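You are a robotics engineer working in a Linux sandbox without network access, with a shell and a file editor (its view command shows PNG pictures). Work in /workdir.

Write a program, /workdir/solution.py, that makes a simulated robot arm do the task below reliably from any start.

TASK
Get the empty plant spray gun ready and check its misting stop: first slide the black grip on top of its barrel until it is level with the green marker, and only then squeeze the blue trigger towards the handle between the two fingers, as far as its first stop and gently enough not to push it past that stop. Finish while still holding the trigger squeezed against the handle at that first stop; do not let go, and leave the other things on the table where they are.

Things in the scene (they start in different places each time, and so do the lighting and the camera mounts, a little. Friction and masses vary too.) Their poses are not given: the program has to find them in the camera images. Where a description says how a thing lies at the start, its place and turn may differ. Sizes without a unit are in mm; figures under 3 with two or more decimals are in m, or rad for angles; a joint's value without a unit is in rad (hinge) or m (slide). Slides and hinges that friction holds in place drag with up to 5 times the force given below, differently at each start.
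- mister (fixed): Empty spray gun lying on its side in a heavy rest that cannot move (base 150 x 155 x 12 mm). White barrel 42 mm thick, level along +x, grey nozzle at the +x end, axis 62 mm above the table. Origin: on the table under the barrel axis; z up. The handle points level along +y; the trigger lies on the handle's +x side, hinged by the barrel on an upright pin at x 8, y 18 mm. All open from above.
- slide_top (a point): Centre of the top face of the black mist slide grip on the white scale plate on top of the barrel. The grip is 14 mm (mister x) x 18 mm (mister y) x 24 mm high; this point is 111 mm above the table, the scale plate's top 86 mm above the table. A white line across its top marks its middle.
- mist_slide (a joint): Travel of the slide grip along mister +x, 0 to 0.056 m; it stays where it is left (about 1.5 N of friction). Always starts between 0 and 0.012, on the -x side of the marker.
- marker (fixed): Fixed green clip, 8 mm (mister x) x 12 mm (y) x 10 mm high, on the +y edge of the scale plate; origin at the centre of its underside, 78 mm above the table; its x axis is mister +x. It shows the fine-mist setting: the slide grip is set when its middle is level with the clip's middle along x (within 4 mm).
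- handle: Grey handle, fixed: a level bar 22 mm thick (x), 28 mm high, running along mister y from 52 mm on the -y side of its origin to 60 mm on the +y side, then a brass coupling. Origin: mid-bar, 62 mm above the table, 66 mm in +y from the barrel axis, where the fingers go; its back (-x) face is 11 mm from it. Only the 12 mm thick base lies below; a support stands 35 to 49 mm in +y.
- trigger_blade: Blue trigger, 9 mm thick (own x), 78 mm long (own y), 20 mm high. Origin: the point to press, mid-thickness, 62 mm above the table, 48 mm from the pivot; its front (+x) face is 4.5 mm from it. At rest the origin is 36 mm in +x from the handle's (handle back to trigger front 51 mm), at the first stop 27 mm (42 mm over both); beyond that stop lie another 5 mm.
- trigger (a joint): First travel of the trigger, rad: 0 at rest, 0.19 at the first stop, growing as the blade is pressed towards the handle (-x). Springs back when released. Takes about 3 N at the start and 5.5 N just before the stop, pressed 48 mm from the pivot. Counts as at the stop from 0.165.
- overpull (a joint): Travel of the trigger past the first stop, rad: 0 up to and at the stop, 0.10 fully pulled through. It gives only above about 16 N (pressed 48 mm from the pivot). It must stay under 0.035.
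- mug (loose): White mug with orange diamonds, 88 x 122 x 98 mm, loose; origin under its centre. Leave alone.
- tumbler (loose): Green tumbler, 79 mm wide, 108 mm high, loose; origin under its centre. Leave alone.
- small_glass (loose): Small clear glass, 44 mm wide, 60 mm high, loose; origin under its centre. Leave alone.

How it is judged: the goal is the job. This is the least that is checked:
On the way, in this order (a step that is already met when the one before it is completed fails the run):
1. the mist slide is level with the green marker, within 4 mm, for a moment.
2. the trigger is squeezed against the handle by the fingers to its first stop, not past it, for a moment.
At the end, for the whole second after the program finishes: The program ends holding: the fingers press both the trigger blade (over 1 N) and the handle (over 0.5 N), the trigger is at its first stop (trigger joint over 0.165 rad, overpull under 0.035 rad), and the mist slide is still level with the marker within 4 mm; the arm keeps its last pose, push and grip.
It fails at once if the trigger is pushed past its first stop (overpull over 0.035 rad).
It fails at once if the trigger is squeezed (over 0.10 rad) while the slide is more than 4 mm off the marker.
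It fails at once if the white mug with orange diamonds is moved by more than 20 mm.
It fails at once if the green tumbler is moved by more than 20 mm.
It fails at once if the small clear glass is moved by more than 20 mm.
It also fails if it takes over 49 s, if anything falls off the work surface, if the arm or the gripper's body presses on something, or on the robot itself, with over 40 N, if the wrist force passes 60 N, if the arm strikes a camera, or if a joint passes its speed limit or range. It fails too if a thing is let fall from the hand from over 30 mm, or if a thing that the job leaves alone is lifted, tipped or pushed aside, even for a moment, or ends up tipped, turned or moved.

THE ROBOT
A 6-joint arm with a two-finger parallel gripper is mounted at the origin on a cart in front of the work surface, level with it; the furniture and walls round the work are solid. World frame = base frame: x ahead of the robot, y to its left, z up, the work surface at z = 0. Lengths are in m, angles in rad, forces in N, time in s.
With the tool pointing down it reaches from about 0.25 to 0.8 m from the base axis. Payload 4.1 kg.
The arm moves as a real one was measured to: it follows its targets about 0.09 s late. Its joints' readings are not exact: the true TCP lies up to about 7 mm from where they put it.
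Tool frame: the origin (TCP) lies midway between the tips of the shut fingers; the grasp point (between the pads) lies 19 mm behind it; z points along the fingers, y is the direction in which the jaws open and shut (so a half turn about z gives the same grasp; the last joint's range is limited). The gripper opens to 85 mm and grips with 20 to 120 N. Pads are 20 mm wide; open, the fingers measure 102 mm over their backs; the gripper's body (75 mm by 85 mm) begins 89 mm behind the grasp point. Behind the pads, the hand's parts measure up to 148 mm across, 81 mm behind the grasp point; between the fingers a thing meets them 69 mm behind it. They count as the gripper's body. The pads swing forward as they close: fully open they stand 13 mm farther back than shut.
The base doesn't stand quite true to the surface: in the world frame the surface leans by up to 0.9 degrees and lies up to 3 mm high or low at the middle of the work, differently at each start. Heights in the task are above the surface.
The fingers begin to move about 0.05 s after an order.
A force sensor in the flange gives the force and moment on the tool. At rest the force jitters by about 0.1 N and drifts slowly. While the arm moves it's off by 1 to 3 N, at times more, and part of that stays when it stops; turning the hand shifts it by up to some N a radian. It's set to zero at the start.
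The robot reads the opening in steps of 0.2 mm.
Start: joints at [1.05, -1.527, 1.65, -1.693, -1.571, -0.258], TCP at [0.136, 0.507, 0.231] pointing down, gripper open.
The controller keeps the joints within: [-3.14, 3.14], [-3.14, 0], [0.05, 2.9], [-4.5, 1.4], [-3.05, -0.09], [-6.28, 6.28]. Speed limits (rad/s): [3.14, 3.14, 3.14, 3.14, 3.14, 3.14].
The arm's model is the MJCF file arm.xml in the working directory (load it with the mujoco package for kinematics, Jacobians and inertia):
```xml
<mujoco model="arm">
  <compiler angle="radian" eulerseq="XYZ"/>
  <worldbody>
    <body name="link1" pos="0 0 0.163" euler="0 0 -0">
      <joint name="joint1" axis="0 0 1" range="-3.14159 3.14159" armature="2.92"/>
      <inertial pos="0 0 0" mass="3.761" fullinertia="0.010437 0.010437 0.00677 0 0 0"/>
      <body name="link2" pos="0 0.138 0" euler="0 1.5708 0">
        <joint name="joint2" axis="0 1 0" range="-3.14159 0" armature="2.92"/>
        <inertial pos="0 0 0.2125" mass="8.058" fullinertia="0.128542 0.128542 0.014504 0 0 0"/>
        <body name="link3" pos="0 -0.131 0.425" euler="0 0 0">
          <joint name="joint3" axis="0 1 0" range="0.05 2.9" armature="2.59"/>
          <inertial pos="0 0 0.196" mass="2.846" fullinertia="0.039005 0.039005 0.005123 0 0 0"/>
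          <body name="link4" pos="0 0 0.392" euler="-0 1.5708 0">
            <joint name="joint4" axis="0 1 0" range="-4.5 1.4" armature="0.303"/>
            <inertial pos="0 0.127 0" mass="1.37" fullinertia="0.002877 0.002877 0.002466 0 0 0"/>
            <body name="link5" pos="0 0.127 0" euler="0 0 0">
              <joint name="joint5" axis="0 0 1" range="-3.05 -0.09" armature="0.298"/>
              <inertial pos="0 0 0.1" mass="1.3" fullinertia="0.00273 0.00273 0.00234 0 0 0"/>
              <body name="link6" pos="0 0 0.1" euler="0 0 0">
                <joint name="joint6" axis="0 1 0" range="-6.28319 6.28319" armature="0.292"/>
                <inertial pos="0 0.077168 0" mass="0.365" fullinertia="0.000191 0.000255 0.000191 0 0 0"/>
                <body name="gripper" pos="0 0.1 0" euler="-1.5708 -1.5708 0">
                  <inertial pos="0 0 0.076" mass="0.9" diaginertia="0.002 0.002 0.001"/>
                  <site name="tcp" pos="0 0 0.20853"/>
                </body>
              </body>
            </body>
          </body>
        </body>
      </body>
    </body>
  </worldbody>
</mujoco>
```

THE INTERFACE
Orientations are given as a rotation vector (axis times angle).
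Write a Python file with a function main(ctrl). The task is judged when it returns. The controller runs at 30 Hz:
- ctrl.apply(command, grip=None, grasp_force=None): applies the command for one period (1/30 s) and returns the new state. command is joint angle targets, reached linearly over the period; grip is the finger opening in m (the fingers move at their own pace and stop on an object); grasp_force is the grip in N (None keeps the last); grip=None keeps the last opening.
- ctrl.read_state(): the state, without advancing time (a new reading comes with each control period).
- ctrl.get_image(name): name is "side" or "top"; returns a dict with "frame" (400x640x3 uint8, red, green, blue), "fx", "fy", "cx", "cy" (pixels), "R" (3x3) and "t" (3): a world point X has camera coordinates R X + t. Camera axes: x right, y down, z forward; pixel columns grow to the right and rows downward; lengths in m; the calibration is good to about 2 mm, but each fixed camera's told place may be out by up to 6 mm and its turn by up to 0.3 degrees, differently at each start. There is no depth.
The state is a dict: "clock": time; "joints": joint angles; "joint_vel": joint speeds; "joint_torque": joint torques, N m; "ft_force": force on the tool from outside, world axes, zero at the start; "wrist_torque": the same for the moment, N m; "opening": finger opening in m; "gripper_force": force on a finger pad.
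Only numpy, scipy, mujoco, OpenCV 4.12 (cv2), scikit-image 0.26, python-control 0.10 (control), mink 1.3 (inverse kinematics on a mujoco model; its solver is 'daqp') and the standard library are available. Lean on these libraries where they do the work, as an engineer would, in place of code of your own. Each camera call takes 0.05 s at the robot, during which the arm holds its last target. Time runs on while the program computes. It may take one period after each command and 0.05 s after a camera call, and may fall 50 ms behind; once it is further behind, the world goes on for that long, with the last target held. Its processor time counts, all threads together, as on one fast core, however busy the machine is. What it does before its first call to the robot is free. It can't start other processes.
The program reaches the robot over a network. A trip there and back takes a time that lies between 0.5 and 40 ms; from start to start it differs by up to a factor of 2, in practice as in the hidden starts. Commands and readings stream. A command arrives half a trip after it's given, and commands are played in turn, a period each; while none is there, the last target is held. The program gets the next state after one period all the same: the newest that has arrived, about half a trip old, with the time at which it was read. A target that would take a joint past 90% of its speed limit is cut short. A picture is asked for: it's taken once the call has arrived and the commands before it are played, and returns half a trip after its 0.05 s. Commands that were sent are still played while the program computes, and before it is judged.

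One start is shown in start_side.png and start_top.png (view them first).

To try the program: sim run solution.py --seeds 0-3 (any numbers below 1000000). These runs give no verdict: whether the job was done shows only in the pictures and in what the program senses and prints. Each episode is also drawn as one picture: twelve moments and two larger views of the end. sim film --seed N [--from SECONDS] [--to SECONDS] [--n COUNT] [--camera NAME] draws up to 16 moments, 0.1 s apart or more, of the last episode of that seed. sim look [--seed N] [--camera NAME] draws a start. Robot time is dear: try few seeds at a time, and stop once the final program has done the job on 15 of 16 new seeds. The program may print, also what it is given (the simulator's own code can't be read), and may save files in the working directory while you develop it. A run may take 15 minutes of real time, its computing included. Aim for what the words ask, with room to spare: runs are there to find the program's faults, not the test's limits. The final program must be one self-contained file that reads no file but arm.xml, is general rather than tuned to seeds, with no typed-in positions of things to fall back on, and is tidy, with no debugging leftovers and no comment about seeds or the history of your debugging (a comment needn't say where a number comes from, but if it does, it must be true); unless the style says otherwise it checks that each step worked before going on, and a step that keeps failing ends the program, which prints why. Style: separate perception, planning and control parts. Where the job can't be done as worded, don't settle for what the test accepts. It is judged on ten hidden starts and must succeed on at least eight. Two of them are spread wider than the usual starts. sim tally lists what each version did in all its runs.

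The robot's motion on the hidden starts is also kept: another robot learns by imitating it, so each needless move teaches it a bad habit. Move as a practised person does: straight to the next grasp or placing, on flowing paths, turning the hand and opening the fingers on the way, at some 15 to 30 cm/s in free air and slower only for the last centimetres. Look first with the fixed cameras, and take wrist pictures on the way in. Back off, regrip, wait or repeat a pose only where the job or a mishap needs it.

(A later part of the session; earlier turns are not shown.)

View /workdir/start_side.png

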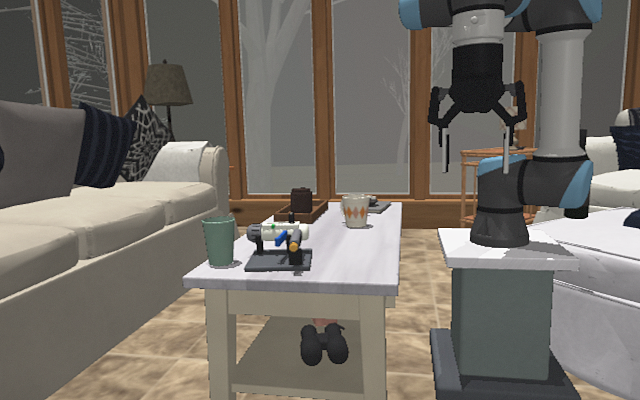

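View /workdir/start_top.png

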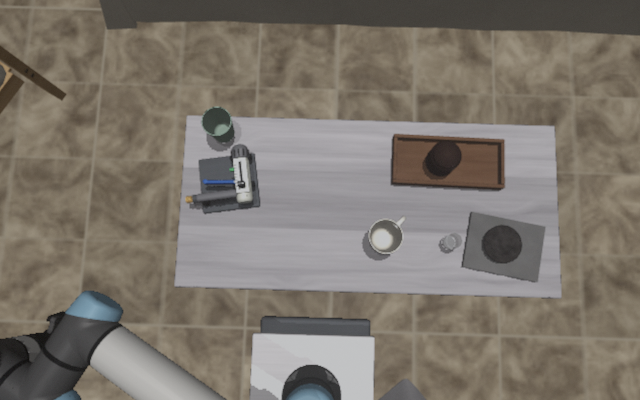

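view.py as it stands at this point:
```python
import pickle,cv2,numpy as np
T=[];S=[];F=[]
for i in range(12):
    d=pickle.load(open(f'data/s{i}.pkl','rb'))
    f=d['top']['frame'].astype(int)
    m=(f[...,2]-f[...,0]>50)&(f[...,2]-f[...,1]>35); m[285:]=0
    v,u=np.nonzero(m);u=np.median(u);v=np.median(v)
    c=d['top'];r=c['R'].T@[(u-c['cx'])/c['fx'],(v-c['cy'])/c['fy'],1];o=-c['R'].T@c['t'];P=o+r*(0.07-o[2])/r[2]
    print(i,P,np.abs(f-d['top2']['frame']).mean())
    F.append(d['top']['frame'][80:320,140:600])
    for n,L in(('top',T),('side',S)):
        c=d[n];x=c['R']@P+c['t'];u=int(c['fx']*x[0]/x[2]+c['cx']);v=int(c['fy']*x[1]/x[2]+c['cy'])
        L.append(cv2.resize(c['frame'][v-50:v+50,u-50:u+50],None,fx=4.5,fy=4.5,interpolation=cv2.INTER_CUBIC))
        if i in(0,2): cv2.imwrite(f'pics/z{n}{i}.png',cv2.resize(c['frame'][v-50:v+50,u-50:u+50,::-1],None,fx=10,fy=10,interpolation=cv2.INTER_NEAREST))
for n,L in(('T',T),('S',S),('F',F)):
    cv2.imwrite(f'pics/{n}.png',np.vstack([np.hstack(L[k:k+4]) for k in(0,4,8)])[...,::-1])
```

```bash
cd /workdir; cat > solution.py <<'E'
"""Set the spray gun's mist slide to its marker, then hold its trigger at the first stop."""
from dataclasses import dataclass

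import cv2
import mink
import mujoco
import numpy as np
from scipy import ndimage
from scipy.interpolate import BSpline
from scipy.optimize import least_squares
from scipy.spatial.transform import Rotation, Slerp
from scipy.special import ndtr

MM = 1e-3
PERIOD = 1 / 30
UP = np.array([0.0, 0.0, 1.0])


class StepFailed(Exception):
    """A step of the job did not work; the message says why."""


# ---------------------------------------------------------------- perception

# The gun seen from above, uppermost part first: each is a rectangle (x0, x1, y0, y1)
# in the gun's frame and the heights at which it is drawn, all in mm.
OUTLINE = {
    "slide line": ((-1, 1, -9, 9), (111,)),
    "slide": ((-7, 7, -9, 9), (87, 99, 111)),
    "slot": ((-15, 56, -2.3, 2.3), (86,)),
    "plate": ((-24.5, 66.5, -16, 16), (86,)),
    "barrel": ((-46, 66, -19, 19), (64,)),
    "trigger top": ((-4.5, 4.5, 0, 84), (72,)),
    "trigger side": ((-4.5, 4.5, 0, 82), (56,)),
    "nozzle": ((68, 104, -23, 23), (66,)),
    "coupling": ((-32.5, -13, 135, 152), (62,)),
    "collar": ((-34.5, -11, 123, 136), (62,)),
    "handle top": ((-31, -14, 14, 122), (70,)),
    "handle side": ((-35, -11.5, 14, 124), (56,)),
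    "support": ((-36.5, -10.5, 100, 115), (12, 45)),
    "base": ((-55.5, 94, -34, 122), (1, 12)),
}
TRIGGER_PIVOT_MM = np.array([8.0, 18.0])
TRIGGER_REST_TURN = -0.1
BLADE_MIDDLE = np.array([13, 62, 68]) * MM
COUPLING_MIDDLE = np.array([-23, 143, 64]) * MM
SLIDE_ZERO_MM = -8.0
SLIDE_START_RANGE_MM = 12.0


def turn2(angle):
    return np.array([[np.cos(angle), -np.sin(angle)], [np.sin(angle), np.cos(angle)]])


@dataclass
class Gun:
    """The gun's pose in the world, and the places of slide and marker along its barrel."""
    origin: np.ndarray
    yaw: float
    slide_x: float = 0.0
    marker_x: float = 0.0

    @property
    def axes(self):
        return Rotation.from_rotvec(self.yaw * UP).as_matrix()

    def to_world(self, points):
        return self.origin + np.asarray(points) @ self.axes.T

    def from_world(self, points):
        return (points - self.origin) @ self.axes


class View:
    """A picture together with its camera's calibration."""

    def __init__(self, image):
        self.rgb = image["frame"].astype(np.float32)
        self.focal = np.array([image["fx"], image["fy"]])
        self.centre = np.array([image["cx"], image["cy"]])
        self.rotation = np.asarray(image["R"])
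        self.eye = -self.rotation.T @ np.asarray(image["t"])

    def project(self, points):
        local = (points - self.eye) @ self.rotation.T
        return local[..., :2] / local[..., 2:] * self.focal + self.centre

    def on_level(self, pixels, height):
        """The world points at the given height that the pixels (column, row) look at."""
        flat = (pixels - self.centre) / self.focal
        rays = flat @ self.rotation[:2] + self.rotation[2]
        return self.eye + rays * (height - self.eye[2]) / rays[..., 2:]

    def pixels_within(self, corners):
        """The pixels inside the image of a convex set of world points, and their colours."""
        mask = np.zeros(self.rgb.shape[:2], np.uint8)
        hull = cv2.convexHull(np.rint(self.project(corners)).astype(np.int32))
        rows, columns = np.nonzero(cv2.fillConvexPoly(mask, hull, 1))
        return np.column_stack([columns, rows]), self.rgb[rows, columns]


def level_patch(gun, x0, x1, y0, y1, z):
    """World corners of a level rectangle given in the gun's frame in mm."""
    return gun.to_world(np.array([(x, y, z) for x in (x0, x1) for y in (y0, y1)]) * MM)


def blob_middles(view, mask, least_pixels, height):
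    _, _, stats, middles = cv2.connectedComponentsWithStats(mask.astype(np.uint8))
    return view.on_level(middles[1:][stats[1:, cv2.CC_STAT_AREA] >= least_pixels], height)[:, :2]


def rough_pose(view):
    """Pose from the blue blob and the brass blob that are spaced as trigger and coupling are."""
    red, green, blue = np.moveaxis(view.rgb, 2, 0)
    is_blue = (blue > 1.3 * green + 5) & (blue > 1.5 * red + 5)
    is_brass = (red > 1.5 * blue + 12) & (green > 1.25 * blue + 12)
    span = (COUPLING_MIDDLE - BLADE_MIDDLE)[:2]
    pairs = [(abs(np.linalg.norm(coupling - blade) - np.linalg.norm(span)), blade, coupling)
             for blade in blob_middles(view, is_blue, 35, BLADE_MIDDLE[2])
             for coupling in blob_middles(view, is_brass, 15, COUPLING_MIDDLE[2])]
    pairs = [pair for pair in pairs if pair[0] < 10 * MM]
    if not pairs:
        raise StepFailed("the gun's trigger and coupling are not to be seen from above")
    _, blade, coupling = min(pairs, key=lambda pair: pair[0])
    yaw = np.arctan2(*(coupling - blade)[::-1]) - np.arctan2(*span[::-1])
    return Gun(np.append(blade - turn2(yaw) @ BLADE_MIDDLE[:2], 0.0), yaw)


class OutlineFit:
    """Compares a patch of the top picture with a blurred drawing of the gun's parts."""
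    BLUR_MM = 1.3

    def __init__(self, view, corners, parts):
        pixels, self.colours = view.pixels_within(corners)
        self.ground = view.on_level(pixels, 0.0)[:, :2] / MM
        self.parallax = view.on_level(pixels, MM)[:, :2] / MM - self.ground
        self.parts = parts

    def shares(self, origin_mm, yaw, slide_mm):
        """How much of each pixel every part fills; the last column is the background."""
        ground, parallax = (self.ground - origin_mm) @ turn2(yaw), self.parallax @ turn2(yaw)
        free, shares = np.ones(len(ground)), []
        for name in self.parts:
            (x0, x1, y0, y1), heights = OUTLINE[name]
            points = ground + parallax * np.reshape(heights, (-1, 1, 1))
            if name.startswith("trigger"):
                points = (points - TRIGGER_PIVOT_MM) @ turn2(TRIGGER_REST_TURN)
            elif name.startswith("slide"):
                points = points - (slide_mm, 0)
            inside = ndtr(((x1, y1) - points) / self.BLUR_MM) - ndtr(((x0, y0) - points) / self.BLUR_MM)
            shares.append(free * (inside[..., 0] * inside[..., 1]).max(axis=0))
            free = free - shares[-1]
        return np.column_stack(shares + [free])

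    def misfit(self, shares):
        """What is left of the picture once each share has been given its best colour."""
        gram = shares.T @ shares + 1e-6 * np.eye(shares.shape[1])
        return (shares @ np.linalg.solve(gram, shares.T @ self.colours) - self.colours).ravel()


def refine_pose(view, gun):
    fit = OutlineFit(view, level_patch(gun, -68, 102, -45, 158, 40), list(OUTLINE)[1:])
    start = np.array([*gun.origin[:2] / MM, gun.yaw, SLIDE_ZERO_MM + SLIDE_START_RANGE_MM / 2])
    best = least_squares(lambda p: fit.misfit(fit.shares(p[:2], p[2], p[3])), start,
                         x_scale=[1, 1, 0.01, 1], loss="soft_l1", f_scale=15, ftol=1e-3, max_nfev=8).x
    return Gun(np.append(best[:2] * MM, 0.0), best[2])


def find_slide(view, gun):
    """Place of the slide along the barrel, from a black-and-white drawing of the scale plate."""
    fit = OutlineFit(view, level_patch(gun, -20, 26, -12, 12, 86), ["slide line", "slide", "slot"])

    def cost(slide_mm):
        line, slide, slot, plate = fit.shares(gun.origin[:2] / MM, gun.yaw, slide_mm).T
        return np.abs(fit.misfit(np.column_stack([line + plate, slide + slot]))).sum()

    return min(SLIDE_ZERO_MM + np.arange(-1, SLIDE_START_RANGE_MM + 1, 0.25), key=cost) * MM


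def green_middle(view, corners):
    """The pixel in the middle of the green within the corners, or None if there is none."""
    pixels, colours = view.pixels_within(corners)
    greenness = colours[:, 1] - colours[:, [0, 2]].mean(axis=1)
    greenness -= np.median(greenness)
    if greenness.max() < 20:
        return None
    return np.average(pixels, axis=0, weights=np.clip(greenness - 0.25 * greenness.max(), 0, None))


def find_marker(view, gun):
    pixel = green_middle(view, level_patch(gun, 0, 62, 12, 34, 86))
    if pixel is None:
        raise StepFailed("the green marker is not to be seen from above")
    return gun.from_world(view.on_level(pixel, 87 * MM))[0]


def locate_gun(view):
    gun = refine_pose(view, rough_pose(view))
    gun.slide_x, gun.marker_x = find_slide(view, gun), find_marker(view, gun)
    return gun


# ------------------------------------------------------------------ planning

SLIDE_WIDTH = 14 * MM
SLIDE_TIP_HEIGHT = 95 * MM
CLEAR_HEIGHT = 128 * MM
HANDLE_BACK_X = -34 * MM
SQUEEZED_WIDTH = 42.5 * MM
SQUEEZE_POINT = np.array([HANDLE_BACK_X + SQUEEZED_WIDTH / 2, 66 * MM, 43 * MM])


def hand_turn(gun, present):
    """Fingers down and jaws along the barrel, whichever way round is the smaller turn."""
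    options = [Rotation.from_matrix(np.column_stack([np.cross(jaws, -UP), jaws, -UP]))
               for jaws in (gun.axes[:, 0], -gun.axes[:, 0])]
    return min(options, key=lambda option: (option * present.inv()).magnitude())


def flowing_path(corners, speed, landing_speed=0.08, acceleration=0.9):
    """TCP places, one a period, from rest to rest along a spline that rounds the corners."""
    degree = min(2, len(corners) - 1)
    knots = np.r_[[0] * degree, np.linspace(0, 1, len(corners) - degree + 1), [1] * degree]
    points = BSpline(knots, np.array(corners), degree)(np.linspace(0, 1, 400))
    arc = np.r_[0, np.cumsum(np.linalg.norm(np.diff(points, axis=0), axis=1) + 1e-9)]
    bend = np.linalg.norm(np.gradient(np.gradient(points, arc, axis=0), arc, axis=0), axis=1)
    limit = np.minimum(speed, landing_speed + 4 * (arc[-1] - arc)) ** 2
    limit = np.minimum(limit, acceleration / (bend + 1e-6))
    limit[[0, -1]] = 0
    speeds = np.sqrt((limit + 2 * acceleration * np.abs(arc[:, None] - arc)).min(axis=1))
    times = np.r_[0, np.cumsum(2 * np.diff(arc) / (speeds[1:] + speeds[:-1]))]
    ticks = np.arange(-PERIOD, times[-1] + 3 * PERIOD, PERIOD)
    path = np.column_stack([np.interp(ticks, times, axis) for axis in points.T])
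    return ndimage.uniform_filter1d(path, 5, axis=0, mode="nearest")


def path_to_slide(start, goal):
    return flowing_path([start, goal + 110 * MM * UP, goal + 40 * MM * UP, goal], speed=0.30)


def path_to_handle(start, goal):
    top = start[2] + 38 * MM
    return flowing_path([start, np.r_[start[:2], top], np.r_[goal[:2], top], goal + 50 * MM * UP, goal],
                        speed=0.22)


# ------------------------------------------------------------------- control

class Arm:
    """Cartesian commands for the arm and its fingers."""

    def __init__(self, ctrl):
        model = mujoco.MjModel.from_xml_path("arm.xml")
        self.kinematics = mink.Configuration(model)
        self.task = mink.FrameTask("tcp", "site", position_cost=1.0, orientation_cost=1.0)
        self.limits = [mink.ConfigurationLimit(model)]
        self.ctrl = ctrl
        self.state = ctrl.read_state()
        self.kinematics.update(np.array(self.state["joints"]))
        pose = self.kinematics.get_transform_frame_to_world("tcp", "site")
        self.place = pose.translation()
        self.turn = Rotation.from_matrix(pose.rotation().as_matrix())
        self.grip = self.state["opening"]

    def step(self):
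        """Command the present place, turn and grip for one period."""
        turn = mink.SO3.from_matrix(self.turn.as_matrix())
        self.task.set_target(mink.SE3.from_rotation_and_translation(turn, self.place))
        for _ in range(2):
            rates = mink.solve_ik(self.kinematics, [self.task], PERIOD, "daqp", damping=1e-8, limits=self.limits)
            self.kinematics.integrate_inplace(rates, PERIOD)
        self.state = self.ctrl.apply(self.kinematics.q.copy(), grip=self.grip, grasp_force=20)

    def follow(self, path, turn=None, grip=None):
        """Run along a path; the hand turns and the fingers move during its first three quarters."""
        turns = Slerp([0, 1], Rotation.concatenate([self.turn, self.turn if turn is None else turn]))
        grips = [self.grip, self.grip if grip is None else grip]
        for place, progress in zip(path, np.minimum(np.linspace(0, 4 / 3, len(path)), 1)):
            blend = (1 - np.cos(np.pi * progress)) / 2
            self.place, self.turn, self.grip = place, turns(blend), np.interp(blend, [0, 1], grips)
            self.step()


def main(ctrl):
    arm = Arm(ctrl)
    gun = locate_gun(View(ctrl.get_image("top")))
    ctrl.note('gun',gun.__dict__); print(gun)
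    ax=gun.axes[:,0]
    arm.follow(path_to_slide(arm.place, gun.to_world([gun.slide_x,0,SLIDE_TIP_HEIGHT])), hand_turn(gun,arm.turn), 0.046)
    ctrl.note('arrive')
    for _ in range(10): arm.step()
    ctrl.get_image('side')
    f0=arm.state['ft_force']; off=None
    while arm.grip>0.011:
        arm.grip-=0.001; arm.step()
        f=(arm.state['ft_force']-f0)@ax
        if off is None and abs(f)>.7: off=np.sign(f)*(arm.state['opening']-.014)/2
    off=off or 0
    print('off',off)
    for _ in range(5): arm.step()
    ctrl.note('slide')
    arm.follow(flowing_path([arm.place,gun.to_world([gun.marker_x+off,0,SLIDE_TIP_HEIGHT])],.08))
    for _ in range(5): arm.step()
    ctrl.get_image('side')
    ctrl.note('open')
    arm.grip=.076
    for _ in range(10): arm.step()
    ctrl.get_image('side')
    arm.follow(path_to_handle(arm.place,gun.to_world(SQUEEZE_POINT)+off*ax))
    ctrl.note('squeeze')
    for _ in range(10): arm.step()
    ctrl.get_image('side');ctrl.get_image('top')
    while arm.grip>0.03 and arm.state['gripper_force']<10:
        arm.grip-=0.001 if arm.grip>.05 else .0002; arm.step()
    for _ in range(15): arm.step()
E
cat > wrap.py <<'E'

_main=main
class _P:
    def __init__(s,c): s.c=c;s.log=[];s.im=[];s.notes=[]
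    def read_state(s): return s.c.read_state()
    def note(s,*a): s.notes.append((len(s.log),*a))
    def get_image(s,n):
        i=s.c.get_image(n);s.im.append((len(s.log),n,i));return i
    def apply(s,q,grip=None,grasp_force=None):
        r=s.c.apply(q,grip=grip,grasp_force=grasp_force);s.log.append((q,grip,r));return r
def main(ctrl):
    import pickle
    p=_P(ctrl)
    try:
        _main(p)
        p.note('end')
        for _ in range(30): p.apply(p.log[-1][0])
        p.get_image('side')
        L=[l[2] for l in p.log[-30:]]
        print('HOLD t %.1f pad %.1f..%.1f open %.1f..%.1f'%(L[0]['clock'],min(l['gripper_force'] for l in L),max(l['gripper_force'] for l in L),1e3*min(l['opening'] for l in L),1e3*max(l['opening'] for l in L)),L[-1]['ft_force'].round(1))
    finally:
        k="%08x"%(int(abs([i for i in p.im if i[1]=='top'][0][2]['t'][0])*1e9));print('KEY',k)
        pickle.dump(dict(log=p.log,im=p.im,notes=p.notes),open(f'/workdir/data/k_{k}.pkl','wb'))
E
cat > go.sh <<'E'
cat solution.py wrap.py > dev.py; sim run dev.py --seeds $1 | tee out.txt | grep -v -e KEY -e printed:
awk '/^seed/{s=$2+0} /KEY/{system("mv data/k_"$2".pkl data/r"s".pkl")}' out.txt
E
cat > show.py <<'E'
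import pickle,sys,numpy as np,mujoco,solution as S
np.set_printoptions(suppress=True,linewidth=200,formatter={'float':'{:6.2f}'.format})
d=pickle.load(open(f'data/r{sys.argv[1]}.pkl','rb'))
g=S.locate_gun(S.View([i for i in d['im'] if i[1]=='top'][0][2]))
m=mujoco.MjModel.from_xml_path('arm.xml');D=mujoco.MjData(m)
def fk(q): D.qpos[:]=q;mujoco.mj_kinematics(m,D);return g.from_world(D.site_xpos[0])*1e3
N={n[0]:n[1] for n in d['notes']+d['im']}
for i,(q,gr,s) in list(enumerate(d['log']))[int(sys.argv[2]):int(sys.argv[3])]:
    print(i,'%.2f'%s['clock'],'%.2f'%fk(q)[0],fk(s['joints']),'g %.1f %.1f pad %.2f'%((gr or 0)*1e3,s['opening']*1e3,s['gripper_force']),s['ft_force']@g.axes,N.get(i,''))
E
OMP_NUM_THREADS=1 python -c "
import solution as S,pickle,time
for i in range(12):
    d=pickle.load(open(f'data/s{i}.pkl','rb'));t=time.time();g=S.locate_gun(S.View(d['top']));print(i,(g.origin*1e3).round(1),round(g.yaw,3),round(g.marker_x*1e3,1),g.slide_x*1e3,round(time.time()-t,2))
"; sh go.sh 0; python show.py 0 75 330
```

```text
0 [560.9  60.    0. ] -0.495 36.2 -0.75 0.14
1 [517.1  67.5   0. ] 0.449 25.3 -1.0 0.14
2 [562.1  -6.9   0. ] -0.417 31.2 -4.25 0.13
3 [431.3 117.6   0. ] 0.079 19.2 0.25 0.13
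4 [452.7  62.8   0. ] -0.429 31.4 3.0 0.17
5 [462.4 151.8   0. ] -0.224 19.0 -7.25 0.19
6 [576.5  49.6   0. ] -0.128 40.5 0.75 0.16
7 [513.7 208.9   0. ] -0.278 24.4 1.5 0.16
8 [470.5  91.2   0. ] 0.285 37.2 -6.25 0.13
9 [596.2  49.7   0. ] 0.269 34.5 -7.25 0.15
10 [494.9  52.6   0. ] -0.355 30.0 -2.0 0.13
11 [467.3  24.3   0. ] -0.477 21.3 3.0 0.13
seed 0: ran (13.24 s, 0.08 s of it while the program computed)
  peaks (forces smoothed over 0.04 s; joint_speed as a share of its limit): {'wrist_N': 17.47, 'joint_speed': 0.22}
    Gun(origin=array([0.56093349, 0.06003482, 0.        ]), yaw=np.float64(-0.4947146498547802), slide_x=np.float64(-0.00075), marker_x=np.float64(0.03624683118579146))
    off -0.004069499999999999
    HOLD t 10.9 pad 16.2..16.2 open 41.9..41.9 [-3.7 -1.1 17. ]
seed 0 drawn, picture: /workdir/pics/film_13_0.png
1 run
75 2.67 -0.75 [ -1.60   0.22 168.50] g 46.0 46.0 pad 0.00 [  1.59   0.68   0.37] 
76 2.71 -0.75 [ -0.95   0.07 165.21] g 46.0 46.0 pad 0.00 [  1.25   0.34   0.27] 
77 2.74 -0.75 [ -0.63   0.04 161.18] g 46.0 46.0 pad 0.00 [  1.17   0.81   0.18] 
78 2.77 -0.75 [ -0.48   0.06 156.28] g 46.0 46.0 pad 0.00 [  1.38   0.86   0.06] 
79 2.81 -0.75 [ -0.43   0.08 150.51] g 46.0 46.0 pad 0.00 [  1.44   0.26   0.59] 
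80 2.84 -0.75 [ -0.45   0.08 144.06] g 46.0 46.0 pad 0.00 [  1.36   0.04   0.49] 
81 2.88 -0.75 [ -0.51   0.07 137.23] g 46.0 46.0 pad 0.00 [  1.77   0.24  -0.15] 
82 2.91 -0.75 [ -0.60   0.05 130.38] g 46.0 46.0 pad 0.00 [  2.15  -0.02  -0.34] 
83 2.94 -0.75 [ -0.70   0.01 123.84] g 46.0 46.0 pad 0.00 [  1.88   1.47  -0.32] 
84 2.98 -0.75 [ -0.79  -0.02 117.84] g 46.0 46.0 pad 0.00 [  1.27   0.44  -0.70] 
85 3.01 -0.75 [ -0.86  -0.05 112.50] g 46.0 46.0 pad 0.00 [  0.70  -0.93  -0.57] 
86 3.04 -0.75 [ -0.89  -0.06 107.86] g 46.0 46.0 pad 0.00 [  1.06   0.80  -0.03] 
87 3.08 -0.75 [ -0.92  -0.08 103.95] g 46.0 46.0 pad 0.00 [  1.40   1.01  -0.58] 
88 3.11 -0.75 [ -0.96  -0.09 100.80] g 46.0 46.0 pad 0.00 [  1.43   1.38  -0.91] 
89 3.14 -0.75 [ -0.97  -0.09  98.45] g 46.0 46.0 pad 0.00 [  1.51  -0.24  -0.85] 
90 3.17 -0.75 [ -0.97  -0.10  96.78] g 46.0 46.0 pad 0.00 [  1.16   0.02  -1.09] 
91 3.21 -0.75 [ -0.91  -0.07  95.80] g 46.0 46.0 pad 0.00 [  1.24  -0.11  -0.73] 
92 3.24 -0.75 [ -0.90  -0.07  95.24] g 46.0 46.0 pad 0.00 [  1.19   0.17  -0.05] arrive
93 3.27 -0.75 [ -0.87  -0.05  95.01] g 46.0 46.0 pad 0.00 [  1.15   0.41   0.06] 
94 3.31 -0.75 [ -0.83  -0.03  94.95] g 46.0 46.0 pad 0.00 [  1.33   0.23   0.02] 
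95 3.34 -0.75 [ -0.79  -0.02  94.95] g 46.0 46.0 pad 0.00 [  1.21   0.13   0.38] 
96 3.38 -0.75 [ -0.78  -0.01  94.96] g 46.0 46.0 pad 0.00 [  1.15  -0.05   0.34] 
97 3.41 -0.75 [ -0.76  -0.00  94.97] g 46.0 46.0 pad 0.00 [  1.05  -0.18   0.27] 
98 3.44 -0.75 [ -0.76  -0.00  94.98] g 46.0 46.0 pad 0.00 [  1.21   0.30   0.32] 
99 3.48 -0.75 [ -0.75   0.00  94.99] g 46.0 46.0 pad 0.00 [  1.29   0.20   0.53] 
100 3.51 -0.75 [ -0.75  -0.00  95.00] g 46.0 46.0 pad 0.00 [  1.15   0.21   0.20] 
101 3.54 -0.75 [ -0.75  -0.00  95.00] g 46.0 46.0 pad 0.00 [  1.15   0.08   0.44] 
102 3.64 -0.75 [ -0.75   0.00  95.00] g 45.0 46.0 pad 0.00 [  1.20   0.06   0.38] side
103 3.67 -0.75 [ -0.75  -0.00  95.00] g 44.0 46.0 pad 0.00 [  0.99   0.52   0.23] 
104 3.71 -0.75 [ -0.75  -0.00  95.00] g 43.0 45.1 pad 0.00 [  1.06   0.09   0.08] 
105 3.74 -0.75 [ -0.75  -0.00  95.00] g 42.0 44.1 pad 0.00 [  0.97  -0.12   0.48] 
106 3.77 -0.75 [ -0.75   0.00  95.00] g 41.0 43.1 pad 0.00 [  0.99   0.18   0.29] 
107 3.81 -0.75 [ -0.75  -0.00  95.00] g 40.0 42.1 pad 0.00 [  0.90  -0.01  -0.08] 
108 3.84 -0.75 [ -0.75  -0.00  95.00] g 39.0 41.1 pad 0.00 [  1.01  -0.10   0.22] 
109 3.88 -0.75 [ -0.75  -0.00  95.00] g 38.0 40.1 pad 0.00 [  1.27   0.02   0.24] 
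110 3.91 -0.75 [ -0.75   0.00  95.00] g 37.0 39.0 pad 0.00 [  1.10   0.47   0.17] 
111 3.94 -0.75 [ -0.75   0.00  95.00] g 36.0 38.0 pad 0.00 [  0.95   0.26   0.11] 
112 3.98 -0.75 [ -0.75   0.00  95.00] g 35.0 37.2 pad 0.00 [  1.34   0.16   0.50] 
113 4.01 -0.75 [ -0.75   0.00  95.00] g 34.0 36.2 pad 0.00 [  1.14   0.48   0.29] 
114 4.04 -0.75 [ -0.76  -0.00  95.00] g 33.0 35.2 pad 0.00 [  1.15   0.44   0.41] 
115 4.08 -0.75 [ -0.75  -0.00  95.00] g 32.0 34.1 pad 0.00 [  0.94   0.19   0.41] 
116 4.11 -0.75 [ -0.75   0.01  95.00] g 31.0 33.1 pad 0.00 [  0.94   0.36   0.41] 
117 4.14 -0.75 [ -0.75   0.00  95.00] g 30.0 32.1 pad 0.00 [  0.87  -0.13   0.21] 
118 4.17 -0.75 [ -0.75   0.00  95.00] g 29.0 31.1 pad 0.00 [  0.90   0.28   0.44] 
119 4.21 -0.75 [ -0.75   0.00  95.00] g 28.0 30.1 pad 0.00 [  1.03   0.03   0.29] 
120 4.24 -0.75 [ -0.75   0.00  95.00] g 27.0 29.1 pad 0.00 [  0.89   0.13   0.75] 
121 4.28 -0.75 [ -0.75  -0.00  95.00] g 26.0 28.1 pad 0.00 [  1.16   0.28   0.55] 
122 4.31 -0.75 [ -0.75  -0.00  95.00] g 25.0 27.0 pad 0.00 [  1.21   0.22  -0.02] 
123 4.34 -0.75 [ -0.75   0.00  95.00] g 24.0 26.0 pad 0.00 [  1.12   0.21   0.38] 
124 4.38 -0.75 [ -0.75  -0.00  95.00] g 23.0 25.2 pad 0.00 [  1.28   0.29   0.48] 
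125 4.41 -0.75 [ -0.75   0.00  95.00] g 22.0 24.2 pad 0.00 [  1.25   0.48   0.53] 
126 4.44 -0.75 [ -0.75   0.00  95.00] g 21.0 23.2 pad 0.00 [  1.27   0.25   0.42] 
127 4.47 -0.75 [ -0.92   0.02  94.99] g 20.0 22.1 pad 2.32 [ -3.77  -0.16   4.44] 
128 4.51 -0.75 [ -1.09   0.04  95.00] g 19.0 21.1 pad 2.93 [ -4.64  -1.04   5.40] 
129 4.54 -0.75 [ -1.15   0.04  95.02] g 18.0 20.1 pad 2.93 [ -4.80  -1.00   5.55] 
130 4.58 -0.75 [ -1.16   0.06  95.06] g 17.0 19.1 pad 2.93 [ -4.71  -0.94   5.57] 
131 4.61 -0.75 [ -1.16   0.07  95.07] g 16.0 18.3 pad 2.93 [ -4.91  -0.90   5.67] 
132 4.64 -0.75 [ -1.17   0.08  95.07] g 15.0 17.2 pad 2.93 [ -4.38  -0.90   5.75] 
133 4.67 -0.75 [ -1.16   0.08  95.09] g 14.0 16.2 pad 2.93 [ -4.82  -0.70   5.54] 
134 4.71 -0.75 [ -1.15   0.09  95.11] g 13.0 15.2 pad 2.93 [ -4.70  -0.85   6.10] 
135 4.74 -0.75 [ -1.15   0.10  95.11] g 12.0 14.2 pad 2.93 [ -4.85  -0.72   5.69] 
136 4.78 -0.75 [ -1.10   0.10  95.16] g 11.0 13.4 pad 12.61 [ -4.68  -1.22   6.39] 
137 4.81 -0.75 [ -1.06   0.10  95.21] g 11.0 12.8 pad 20.41 [ -4.62  -1.15   6.52] 
138 4.84 -0.75 [ -1.07   0.10  95.20] g 11.0 12.8 pad 20.41 [ -4.70  -0.60   6.97] 
139 4.88 -0.75 [ -1.07   0.10  95.21] g 11.0 12.8 pad 20.40 [ -4.51  -0.98   6.65] 
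140 4.91 -0.75 [ -1.06   0.10  95.20] g 11.0 12.8 pad 20.40 [ -4.24  -0.79   6.42] 
141 4.94 -0.75 [ -1.07   0.11  95.20] g 11.0 12.8 pad 20.40 [ -4.44  -0.83   6.88] 
142 4.97 -0.65 [ -1.06   0.10  95.21] g 11.0 12.8 pad 20.40 [ -4.49  -1.00   6.35] slide
143 5.01 -0.25 [ -1.05   0.10  95.21] g 11.0 12.8 pad 20.41 [ -4.67  -0.97   6.72] 
144 5.04 0.64 [ -0.99   0.10  95.21] g 11.0 12.8 pad 20.42 [ -4.92  -1.52   6.83] 
145 5.08 2.06 [ -0.75   0.10  95.21] g 11.0 12.8 pad 20.41 [ -4.84  -1.31   6.53] 
146 5.11 4.02 [ -0.19   0.10  95.20] g 11.0 12.8 pad 20.40 [ -5.75  -1.57   6.50] 
147 5.14 6.41 [  0.81   0.11  95.20] g 11.0 12.8 pad 20.37 [ -5.86  -1.77   5.08] 
148 5.17 9.03 [  2.32   0.12  95.21] g 11.0 12.8 pad 20.37 [ -5.77  -2.12   5.98] 
149 5.21 11.69 [  4.26   0.14  95.15] g 11.0 12.8 pad 20.31 [ -5.39  -1.33   5.09] 
150 5.24 14.36 [  6.55   0.16  95.16] g 11.0 12.8 pad 20.30 [ -5.06  -0.61   5.15] 
151 5.28 17.03 [  9.05   0.18  95.16] g 11.0 12.8 pad 20.31 [ -5.15  -0.63   5.01] 
152 5.31 19.69 [ 11.65   0.20  95.17] g 11.0 12.8 pad 20.32 [ -4.54   0.20   4.24] 
153 5.34 22.36 [ 14.31   0.23  95.18] g 11.0 12.8 pad 20.33 [ -5.47   0.52   5.49] 
154 5.38 24.98 [ 16.98   0.25  95.18] g 11.0 12.8 pad 20.34 [ -5.59   1.06   5.78] 
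155 5.41 27.38 [ 19.64   0.28  95.19] g 11.0 12.8 pad 20.34 [ -5.67   1.14   5.22] 
156 5.44 29.34 [ 22.28   0.29  95.20] g 11.0 12.8 pad 20.34 [ -5.23   0.51   6.20] 
157 5.47 30.77 [ 24.77   0.32  95.21] g 11.0 12.8 pad 20.35 [ -5.07   1.26   5.89] 
158 5.51 31.67 [ 26.99   0.34  95.20] g 11.0 12.8 pad 20.36 [ -4.58   1.13   5.90] 
159 5.54 32.07 [ 28.82   0.36  95.30] g 11.0 12.8 pad 20.38 [ -4.34   1.56   6.01] 
160 5.58 32.18 [ 30.17   0.37  95.28] g 11.0 12.8 pad 20.44 [ -4.53   1.93   6.61] 
161 5.61 32.18 [ 31.05   0.38  95.29] g 11.0 12.8 pad 20.45 [ -4.79   2.17   7.22] 
162 5.64 32.18 [ 31.52   0.39  95.28] g 11.0 12.8 pad 20.45 [ -5.04   1.80   6.74] 
163 5.67 32.18 [ 31.75   0.40  95.30] g 11.0 12.8 pad 20.45 [ -4.57   1.93   7.00] 
164 5.71 32.18 [ 31.83   0.41  95.30] g 11.0 12.8 pad 20.46 [ -4.78   1.62   6.84] 
165 5.74 32.18 [ 31.84   0.40  95.30] g 11.0 12.8 pad 20.45 [ -4.74   1.86   6.71] 
166 5.78 32.18 [ 31.85   0.41  95.31] g 11.0 12.8 pad 20.44 [ -4.87   1.63   6.90] 
167 5.88 32.18 [ 31.84   0.41  95.30] g 76.0 12.8 pad 20.42 [ -4.80   1.37   6.36] side
168 5.91 32.18 [ 31.84   0.41  95.30] g 76.0 12.8 pad 20.42 [ -5.01   1.79   6.10] 
169 5.94 32.18 [ 31.89   0.32  95.20] g 76.0 16.4 pad 0.00 [  1.30   0.30  -0.68] 
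170 5.97 32.18 [ 32.07   0.13  95.11] g 76.0 21.3 pad 0.00 [  1.02   0.16  -0.02] 
171 6.01 32.18 [ 32.14   0.06  95.06] g 76.0 26.2 pad 0.00 [  0.74   0.42  -0.20] 
172 6.04 32.18 [ 32.16   0.02  95.03] g 76.0 31.3 pad 0.00 [  1.03   0.30  -0.18] 
173 6.08 32.18 [ 32.17   0.01  95.01] g 76.0 36.3 pad 0.00 [  0.83   0.24  -0.07] 
174 6.11 32.18 [ 32.17   0.01  95.00] g 76.0 41.2 pad 0.00 [  0.89   0.25   0.02] 
175 6.14 32.18 [ 32.18   0.00  95.01] g 76.0 46.3 pad 0.00 [  0.84   0.45  -0.22] 
176 6.17 32.18 [ 32.18   0.00  95.00] g 76.0 51.2 pad 0.00 [  0.84   0.44  -0.28] 
177 6.28 32.18 [ 32.17   0.00  95.00] g 76.0 66.2 pad 0.00 [  0.88   0.51  -0.03] side
178 6.31 32.17 [ 32.17   0.00  95.00] g 76.0 71.3 pad 0.00 [  0.65   0.33  -0.45] 
179 6.34 32.16 [ 32.15  -0.01  95.08] g 76.0 75.4 pad 0.00 [  1.06   0.52  -0.58] 
180 6.38 32.09 [ 32.11  -0.02  95.31] g 76.0 75.9 pad 0.00 [  1.28   0.81  -1.08] 
181 6.41 31.94 [ 32.05   0.01  95.89] g 76.0 76.0 pad 0.00 [  1.08   0.39  -0.98] 
182 6.44 31.59 [ 31.94   0.07  96.97] g 76.0 76.0 pad 0.00 [  0.75   0.37  -1.47] 
183 6.47 30.94 [ 31.80   0.18  98.76] g 76.0 76.0 pad 0.00 [  0.59   0.44  -0.85] 
184 6.51 29.92 [ 31.54   0.47 101.37] g 76.0 76.0 pad 0.00 [  0.49  -1.02  -1.48] 
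185 6.54 28.48 [ 31.10   1.08 104.76] g 76.0 76.0 pad 0.00 [  1.19  -0.85  -1.15] 
186 6.58 26.56 [ 30.41   2.09 108.75] g 76.0 76.0 pad 0.00 [  1.18  -0.56  -0.93] 
187 6.61 24.16 [ 29.37   3.63 113.05] g 76.0 76.0 pad 0.00 [  1.49  -0.51  -0.84] 
188 6.64 21.23 [ 27.93   5.73 117.34] g 76.0 76.0 pad 0.00 [  2.11  -0.52   0.17] 
189 6.67 17.83 [ 26.02   8.46 121.33] g 76.0 76.0 pad 0.00 [  1.71  -0.49   0.57] 
190 6.71 14.02 [ 23.61  11.84 124.80] g 76.0 76.0 pad 0.00 [  2.52   0.00   0.75] 
191 6.74 9.90 [ 20.68  15.87 127.63] g 76.0 76.0 pad 0.00 [  1.41  -0.87   0.88] 
192 6.78 5.60 [ 17.29  20.49 129.77] g 76.0 76.0 pad 0.00 [  1.62  -0.98   0.39] 
193 6.81 1.31 [ 13.52  25.60 131.22] g 76.0 76.0 pad 0.00 [  2.28  -0.92   0.20] 
194 6.84 -2.77 [  9.47  31.08 132.02] g 76.0 76.0 pad 0.00 [  1.93  -0.21   0.67] 
195 6.88 -6.49 [  5.29  36.72 132.19] g 76.0 76.0 pad 0.00 [  1.68   0.19   1.48] 
196 6.91 -9.70 [  1.13  42.30 131.75] g 76.0 76.0 pad 0.00 [  0.10   0.45   1.25] 
197 6.94 -12.28 [ -2.83  47.58 130.76] g 76.0 76.0 pad 0.00 [  0.80   0.54   0.85] 
198 6.97 -14.19 [ -6.41  52.37 129.25] g 76.0 76.0 pad 0.00 [  0.60   1.10   0.97] 
199 7.01 -15.46 [ -9.54  56.46 127.20] g 76.0 76.0 pad 0.00 [  0.86   0.51   0.60] 
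200 7.04 -16.23 [-11.98  59.78 124.76] g 76.0 76.0 pad 0.00 [  0.70   0.80   1.09] 
201 7.08 -16.63 [-13.83  62.27 121.84] g 76.0 76.0 pad 0.00 [  0.59   1.24   1.26] 
202 7.11 -16.79 [-15.11  64.00 118.39] g 76.0 76.0 pad 0.00 [ -0.05   1.33   1.11] 
203 7.14 -16.82 [-15.90  65.10 114.32] g 76.0 76.0 pad 0.00 [  0.45   1.18   1.99] 
204 7.17 -16.82 [-16.31  65.74 109.65] g 76.0 76.0 pad 0.00 [  0.28   1.14   1.14] 
205 7.21 -16.82 [-16.50  66.04 104.24] g 76.0 76.0 pad 0.00 [  0.64   0.63   0.92] 
206 7.24 -16.82 [-16.58  66.16  98.18] g 76.0 76.0 pad 0.00 [  1.53   1.18  -0.32] 
207 7.28 -16.82 [-16.62  66.18  91.61] g 76.0 76.0 pad 0.00 [  1.51   0.14  -0.18] 
208 7.31 -16.82 [-16.67  66.15  84.80] g 76.0 76.0 pad 0.00 [  1.51   0.53  -0.05] 
209 7.34 -16.82 [-16.75  66.09  78.04] g 76.0 76.0 pad 0.00 [  2.27   0.23  -0.11] 
210 7.38 -16.82 [-16.81  66.03  71.63] g 76.0 76.0 pad 0.00 [  1.77   0.87  -0.41] 
211 7.41 -16.82 [-16.88  65.98  65.71] g 76.0 76.0 pad 0.00 [  0.54   0.46  -0.33] 
212 7.44 -16.82 [-16.94  65.94  60.42] g 76.0 76.0 pad 0.00 [  0.56   0.60  -1.22] 
213 7.47 -16.82 [-16.97  65.92  55.80] g 76.0 76.0 pad 0.00 [  1.15   0.81  -0.79] 
214 7.51 -16.82 [-17.01  65.89  51.88] g 76.0 76.0 pad 0.00 [  0.60   1.05  -0.85] 
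215 7.54 -16.82 [-17.03  65.87  48.73] g 76.0 76.0 pad 0.00 [  0.95   1.51  -0.88] 
216 7.58 -16.82 [-17.04  65.88  46.42] g 76.0 76.0 pad 0.00 [  1.22   0.93  -1.17] 
217 7.61 -16.82 [-17.00  65.89  44.79] g 76.0 76.0 pad 0.00 [  1.21   0.67  -0.97] 
218 7.64 -16.82 [-16.99  65.88  43.77] g 76.0 76.0 pad 0.00 [  1.31   0.82  -0.70] 
219 7.67 -16.82 [-16.98  65.89  43.22] g 76.0 76.0 pad 0.00 [  1.04   0.69  -0.36] squeeze
220 7.71 -16.82 [-16.94  65.92  43.00] g 76.0 76.0 pad 0.00 [  1.13   0.76  -0.21] 
221 7.74 -16.82 [-16.90  65.95  42.94] g 76.0 76.0 pad 0.00 [  1.23   0.91  -0.09] 
222 7.78 -16.82 [-16.87  65.97  42.94] g 76.0 76.0 pad 0.00 [  1.26   0.99  -0.15] 
223 7.81 -16.82 [-16.85  65.99  42.95] g 76.0 76.0 pad 0.00 [  1.48   0.82  -0.35] 
224 7.84 -16.82 [-16.84  65.99  42.96] g 76.0 76.0 pad 0.00 [  1.47   0.92  -0.03] 
225 7.88 -16.82 [-16.83  66.00  42.98] g 76.0 76.0 pad 0.00 [  1.28   1.12  -0.51] 
226 7.91 -16.82 [-16.82  66.00  42.99] g 76.0 76.0 pad 0.00 [  1.36   0.74  -0.22] 
227 7.94 -16.82 [-16.82  66.00  43.00] g 76.0 76.0 pad 0.00 [  1.29   1.12  -0.08] 
228 7.97 -16.82 [-16.82  66.00  43.00] g 76.0 76.0 pad 0.00 [  1.26   0.73  -0.26] 
229 8.13 -16.82 [-16.82  66.00  43.00] g 75.0 76.0 pad 0.00 [  1.67   0.96  -0.58] top
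230 8.17 -16.82 [-16.82  66.00  43.00] g 74.0 76.0 pad 0.00 [  1.29   0.88  -0.10] 
231 8.20 -16.82 [-16.82  66.00  43.00] g 73.0 75.0 pad 0.00 [  1.60   0.91  -0.22] 
232 8.23 -16.82 [-16.82  66.00  43.00] g 72.0 74.2 pad 0.00 [  1.55   1.06   0.05] 
233 8.27 -16.82 [-16.82  66.00  43.00] g 71.0 73.2 pad 0.00 [  1.14   1.15  -0.08] 
234 8.30 -16.82 [-16.82  66.00  43.00] g 70.0 72.2 pad 0.00 [  1.58   1.09  -0.36] 
235 8.33 -16.82 [-16.82  66.00  43.00] g 69.0 71.1 pad 0.00 [  1.70   0.60  -0.23] 
236 8.37 -16.82 [-16.82  66.00  43.00] g 68.0 70.1 pad 0.00 [  1.42   0.81  -0.27] 
237 8.40 -16.82 [-16.82  66.00  43.00] g 67.0 69.1 pad 0.00 [  1.46   0.66  -0.19] 
238 8.43 -16.82 [-16.83  66.00  43.00] g 66.0 68.1 pad 0.00 [  1.34   0.65  -0.01] 
239 8.47 -16.82 [-16.82  66.00  43.00] g 65.0 67.1 pad 0.00 [  1.18   0.79   0.11] 
240 8.50 -16.82 [-16.82  66.00  43.00] g 64.0 66.1 pad 0.00 [  1.53   1.19  -0.11] 
241 8.53 -16.82 [-16.83  66.00  43.00] g 63.0 65.1 pad 0.00 [  1.20   1.01   0.06] 
242 8.57 -16.82 [-16.82  66.00  43.00] g 62.0 64.1 pad 0.00 [  1.36   1.04   0.02] 
243 8.60 -16.82 [-16.71  66.01  43.05] g 61.0 63.2 pad 1.02 [  3.62   0.76   0.52] 
244 8.63 -16.82 [-16.52  66.05  43.17] g 60.0 62.2 pad 1.26 [  4.17   0.86   0.57] 
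245 8.67 -16.82 [-16.40  66.10  43.27] g 59.0 61.2 pad 1.31 [  4.01   1.02   1.56] 
246 8.70 -16.82 [-16.33  66.14  43.35] g 58.0 60.2 pad 1.36 [  4.17   1.46   2.13] 
247 8.73 -16.82 [-16.29  66.15  43.40] g 57.0 59.1 pad 1.40 [  4.45   1.46   2.35] 
248 8.77 -16.82 [-16.26  66.15  43.43] g 56.0 58.1 pad 1.45 [  4.27   1.30   2.14] 
249 8.80 -16.82 [-16.24  66.15  43.45] g 55.0 57.1 pad 1.49 [  4.44   1.23   2.49] 
250 8.83 -16.82 [-16.23  66.15  43.46] g 54.0 56.1 pad 1.54 [  4.29   1.14   2.55] 
251 8.87 -16.82 [-16.20  66.15  43.48] g 53.0 55.1 pad 1.58 [  4.33   1.26   2.45] 
252 8.90 -16.82 [-16.19  66.15  43.49] g 52.0 54.1 pad 1.63 [  4.27   1.17   2.50] 
253 8.93 -16.82 [-16.16  66.15  43.51] g 51.0 53.1 pad 1.68 [  4.29   1.12   2.62] 
254 8.97 -16.82 [-16.15  66.15  43.53] g 50.0 52.2 pad 1.73 [  4.54   1.03   3.03] 
255 9.00 -16.82 [-16.13  66.16  43.53] g 49.8 51.2 pad 1.78 [  4.70   1.16   2.99] 
256 9.03 -16.82 [-16.11  66.16  43.56] g 49.6 50.2 pad 1.86 [  5.01   1.14   3.37] 
257 9.07 -16.82 [-16.09  66.17  43.58] g 49.4 49.9 pad 1.88 [  4.90   0.98   3.20] 
258 9.10 -16.82 [-16.08  66.16  43.58] g 49.2 49.7 pad 1.92 [  4.76   1.43   3.25] 
259 9.13 -16.82 [-16.06  66.18  43.61] g 49.0 49.5 pad 1.97 [  4.92   1.21   3.67] 
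260 9.17 -16.82 [-16.04  66.18  43.61] g 48.8 49.3 pad 2.09 [  5.26   1.19   3.60] 
261 9.20 -16.82 [-16.01  66.18  43.63] g 48.6 49.0 pad 2.20 [  5.57   1.08   3.63] 
262 9.23 -16.82 [-15.97  66.19  43.67] g 48.4 48.8 pad 2.32 [  5.60   1.09   3.83] 
263 9.27 -16.82 [-15.93  66.19  43.69] g 48.2 48.7 pad 2.42 [  6.21   1.41   4.23] 
264 9.30 -16.82 [-15.89  66.20  43.72] g 48.0 48.5 pad 2.51 [  6.23   1.15   4.21] 
265 9.33 -16.82 [-15.87  66.20  43.73] g 47.8 48.3 pad 2.57 [  6.21   1.45   4.27] 
266 9.37 -16.82 [-15.84  66.21  43.76] g 47.6 48.2 pad 2.62 [  6.73   1.44   4.23] 
267 9.40 -16.82 [-15.82  66.21  43.77] g 47.4 47.8 pad 2.65 [  6.73   1.42   4.44] 
268 9.43 -16.82 [-15.81  66.22  43.79] g 47.2 47.7 pad 2.69 [  6.72   1.26   4.65] 
269 9.47 -16.82 [-15.79  66.22  43.81] g 47.0 47.5 pad 2.72 [  6.71   1.28   4.79] 
270 9.50 -16.82 [-15.77  66.23  43.82] g 46.8 47.3 pad 2.75 [  6.46   1.30   4.62] 
271 9.53 -16.82 [-15.75  66.24  43.84] g 46.6 47.2 pad 2.77 [  7.03   1.42   4.65] 
272 9.57 -16.82 [-15.73  66.25  43.86] g 46.4 46.8 pad 2.80 [  6.77   1.49   5.32] 
273 9.60 -16.82 [-15.72  66.25  43.88] g 46.2 46.6 pad 2.82 [  6.86   1.43   5.39] 
274 9.63 -16.82 [-15.71  66.26  43.89] g 46.0 46.5 pad 2.84 [  6.85   1.68   5.25] 
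275 9.67 -16.82 [-15.69  66.26  43.91] g 45.8 46.3 pad 2.86 [  6.59   1.00   5.45] 
276 9.70 -16.82 [-15.67  66.27  43.92] g 45.6 46.1 pad 2.88 [  6.94   1.26   5.79] 
277 9.73 -16.82 [-15.67  66.28  43.94] g 45.4 46.0 pad 2.90 [  6.84   1.50   5.62] 
278 9.77 -16.82 [-15.67  66.27  43.93] g 45.2 45.6 pad 2.94 [  6.71   1.37   5.18] 
279 9.80 -16.82 [-15.67  66.27  43.93] g 45.0 45.5 pad 2.96 [  7.00   1.68   5.23] 
280 9.83 -16.82 [-15.66  66.28  43.94] g 44.8 45.3 pad 2.97 [  7.17   1.20   5.85] 
281 9.87 -16.82 [-15.65  66.29  43.95] g 44.6 45.1 pad 2.99 [  7.12   1.35   5.49] 
282 9.90 -16.82 [-15.63  66.29  43.97] g 44.4 45.0 pad 3.01 [  6.99   1.58   5.88] 
283 9.93 -16.82 [-15.62  66.30  43.98] g 44.2 44.6 pad 3.03 [  6.95   1.39   6.03] 
284 9.97 -16.82 [-15.61  66.30  43.99] g 44.0 44.4 pad 3.06 [  6.99   0.89   4.82] 
285 10.00 -16.82 [-15.63  66.29  43.96] g 43.8 44.3 pad 3.08 [  7.56   1.40   5.77] 
286 10.03 -16.82 [-15.65  66.30  43.97] g 43.6 44.1 pad 3.56 [  6.52   1.30   6.47] 
287 10.07 -16.82 [-15.70  66.31  43.99] g 43.4 43.9 pad 4.05 [  5.71   0.71   7.79] 
288 10.10 -16.82 [-15.76  66.31  44.00] g 43.2 43.8 pad 4.55 [  4.75   0.54   8.72] 
289 10.13 -16.82 [-15.82  66.31  44.03] g 43.0 43.6 pad 5.09 [  4.20   0.42   9.23] 
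290 10.17 -16.82 [-15.89  66.32  44.04] g 42.8 43.4 pad 5.59 [  2.65   0.15  10.42] 
291 10.20 -16.82 [-15.95  66.32  44.05] g 42.6 43.1 pad 6.14 [  2.08  -0.39  11.22] 
292 10.23 -16.82 [-16.01  66.33  44.07] g 42.4 42.9 pad 6.68 [  1.13  -0.70  12.16] 
293 10.27 -16.82 [-16.07  66.33  44.10] g 42.2 42.8 pad 7.23 [  0.09  -0.83  12.93] 
294 10.30 -16.82 [-16.14  66.33  44.11] g 42.0 42.6 pad 7.79 [ -0.54  -1.53  14.39] 
295 10.33 -16.82 [-16.20  66.34  44.14] g 41.8 42.4 pad 9.14 [ -1.19  -1.56  14.79] 
296 10.37 -16.82 [-16.22  66.33  44.18] g 41.6 42.2 pad 11.43 [ -2.07  -2.14  15.89] 
297 10.40 -16.82 [-16.24  66.33  44.20] g 41.6 42.1 pad 13.73 [ -2.44  -2.20  16.45] 
298 10.43 -16.82 [-16.27  66.34  44.22] g 41.6 41.9 pad 16.07 [ -2.66  -2.67  17.06] 
299 10.47 -16.82 [-16.27  66.34  44.24] g 41.6 41.9 pad 16.17 [ -2.60  -2.05  17.15] 
300 10.50 -16.82 [-16.27  66.34  44.23] g 41.6 41.9 pad 16.16 [ -2.70  -2.16  16.91] 
301 10.53 -16.82 [-16.27  66.34  44.23] g 41.6 41.9 pad 16.16 [ -2.60  -2.19  16.63] 
302 10.57 -16.82 [-16.27  66.35  44.23] g 41.6 41.9 pad 16.15 [ -2.73  -2.66  16.63] 
303 10.60 -16.82 [-16.27  66.35  44.23] g 41.6 41.9 pad 16.15 [ -2.38  -2.05  17.15] 
304 10.63 -16.82 [-16.27  66.35  44.23] g 41.6 41.9 pad 16.16 [ -2.63  -2.41  17.02] 
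305 10.67 -16.82 [-16.27  66.34  44.23] g 41.6 41.9 pad 16.16 [ -2.62  -2.16  16.77] 
306 10.70 -16.82 [-16.27  66.34  44.23] g 41.6 41.9 pad 16.16 [ -2.54  -2.16  16.63] 
307 10.73 -16.82 [-16.27  66.35  44.23] g 41.6 41.9 pad 16.16 [ -2.75  -2.46  16.23] 
308 10.77 -16.82 [-16.27  66.34  44.23] g 41.6 41.9 pad 16.16 [ -2.82  -2.20  16.94] 
309 10.80 -16.82 [-16.27  66.34  44.23] g 41.6 41.9 pad 16.16 [ -2.74  -2.26  16.51] 
310 10.83 -16.82 [-16.27  66.34  44.23] g 41.6 41.9 pad 16.16 [ -2.71  -2.48  16.78] 
311 10.87 -16.82 [-16.27  66.34  44.23] g 41.6 41.9 pad 16.16 [ -2.55  -2.22  16.71] 
312 10.90 -16.82 [-16.28  66.34  44.23] g 0.0 41.9 pad 16.16 [ -2.69  -2.12  17.00] end
313 10.93 -16.82 [-16.27  66.34  44.23] g 0.0 41.9 pad 16.16 [ -2.44  -2.41  16.59] 
314 10.97 -16.82 [-16.27  66.34  44.23] g 0.0 41.9 pad 16.16 [ -2.85  -2.34  16.88] 
315 11.00 -16.82 [-16.28  66.34  44.23] g 0.0 41.9 pad 16.16 [ -2.43  -2.12  16.46] 
316 11.03 -16.82 [-16.27  66.34  44.23] g 0.0 41.9 pad 16.16 [ -2.73  -2.52  16.83] 
317 11.07 -16.82 [-16.27  66.35  44.23] g 0.0 41.9 pad 16.16 [ -2.75  -2.14  16.68] 
318 11.10 -16.82 [-16.27  66.34  44.23] g 0.0 41.9 pad 16.16 [ -2.48  -2.58  16.86] 
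319 11.13 -16.82 [-16.27  66.34  44.23] g 0.0 41.9 pad 16.16 [ -2.25  -2.63  16.54] 
320 11.17 -16.82 [-16.27  66.34  44.23] g 0.0 41.9 pad 16.16 [ -2.91  -2.52  16.84] 
321 11.20 -16.82 [-16.28  66.34  44.23] g 0.0 41.9 pad 16.16 [ -2.49  -2.27  16.79] 
322 11.23 -16.82 [-16.27  66.34  44.23] g 0.0 41.9 pad 16.16 [ -2.61  -2.03  16.65] 
323 11.27 -16.82 [-16.27  66.34  44.23] g 0.0 41.9 pad 16.16 [ -2.70  -2.24  16.69] 
324 11.30 -16.82 [-16.28  66.34  44.23] g 0.0 41.9 pad 16.16 [ -2.58  -2.31  16.85] 
325 11.33 -16.82 [-16.27  66.34  44.23] g 0.0 41.9 pad 16.16 [ -2.73  -2.38  16.73] 
326 11.37 -16.82 [-16.27  66.35  44.23] g 0.0 41.9 pad 16.16 [ -2.94  -2.44  16.87] 
327 11.40 -16.82 [-16.27  66.34  44.23] g 0.0 41.9 pad 16.16 [ -2.79  -2.56  17.18] 
328 11.43 -16.82 [-16.28  66.34  44.23] g 0.0 41.9 pad 16.16 [ -2.87  -1.90  16.90] 
329 11.47 -16.82 [-16.28  66.34  44.23] g 0.0 41.9 pad 16.16 [ -2.97  -2.40  16.66]
```

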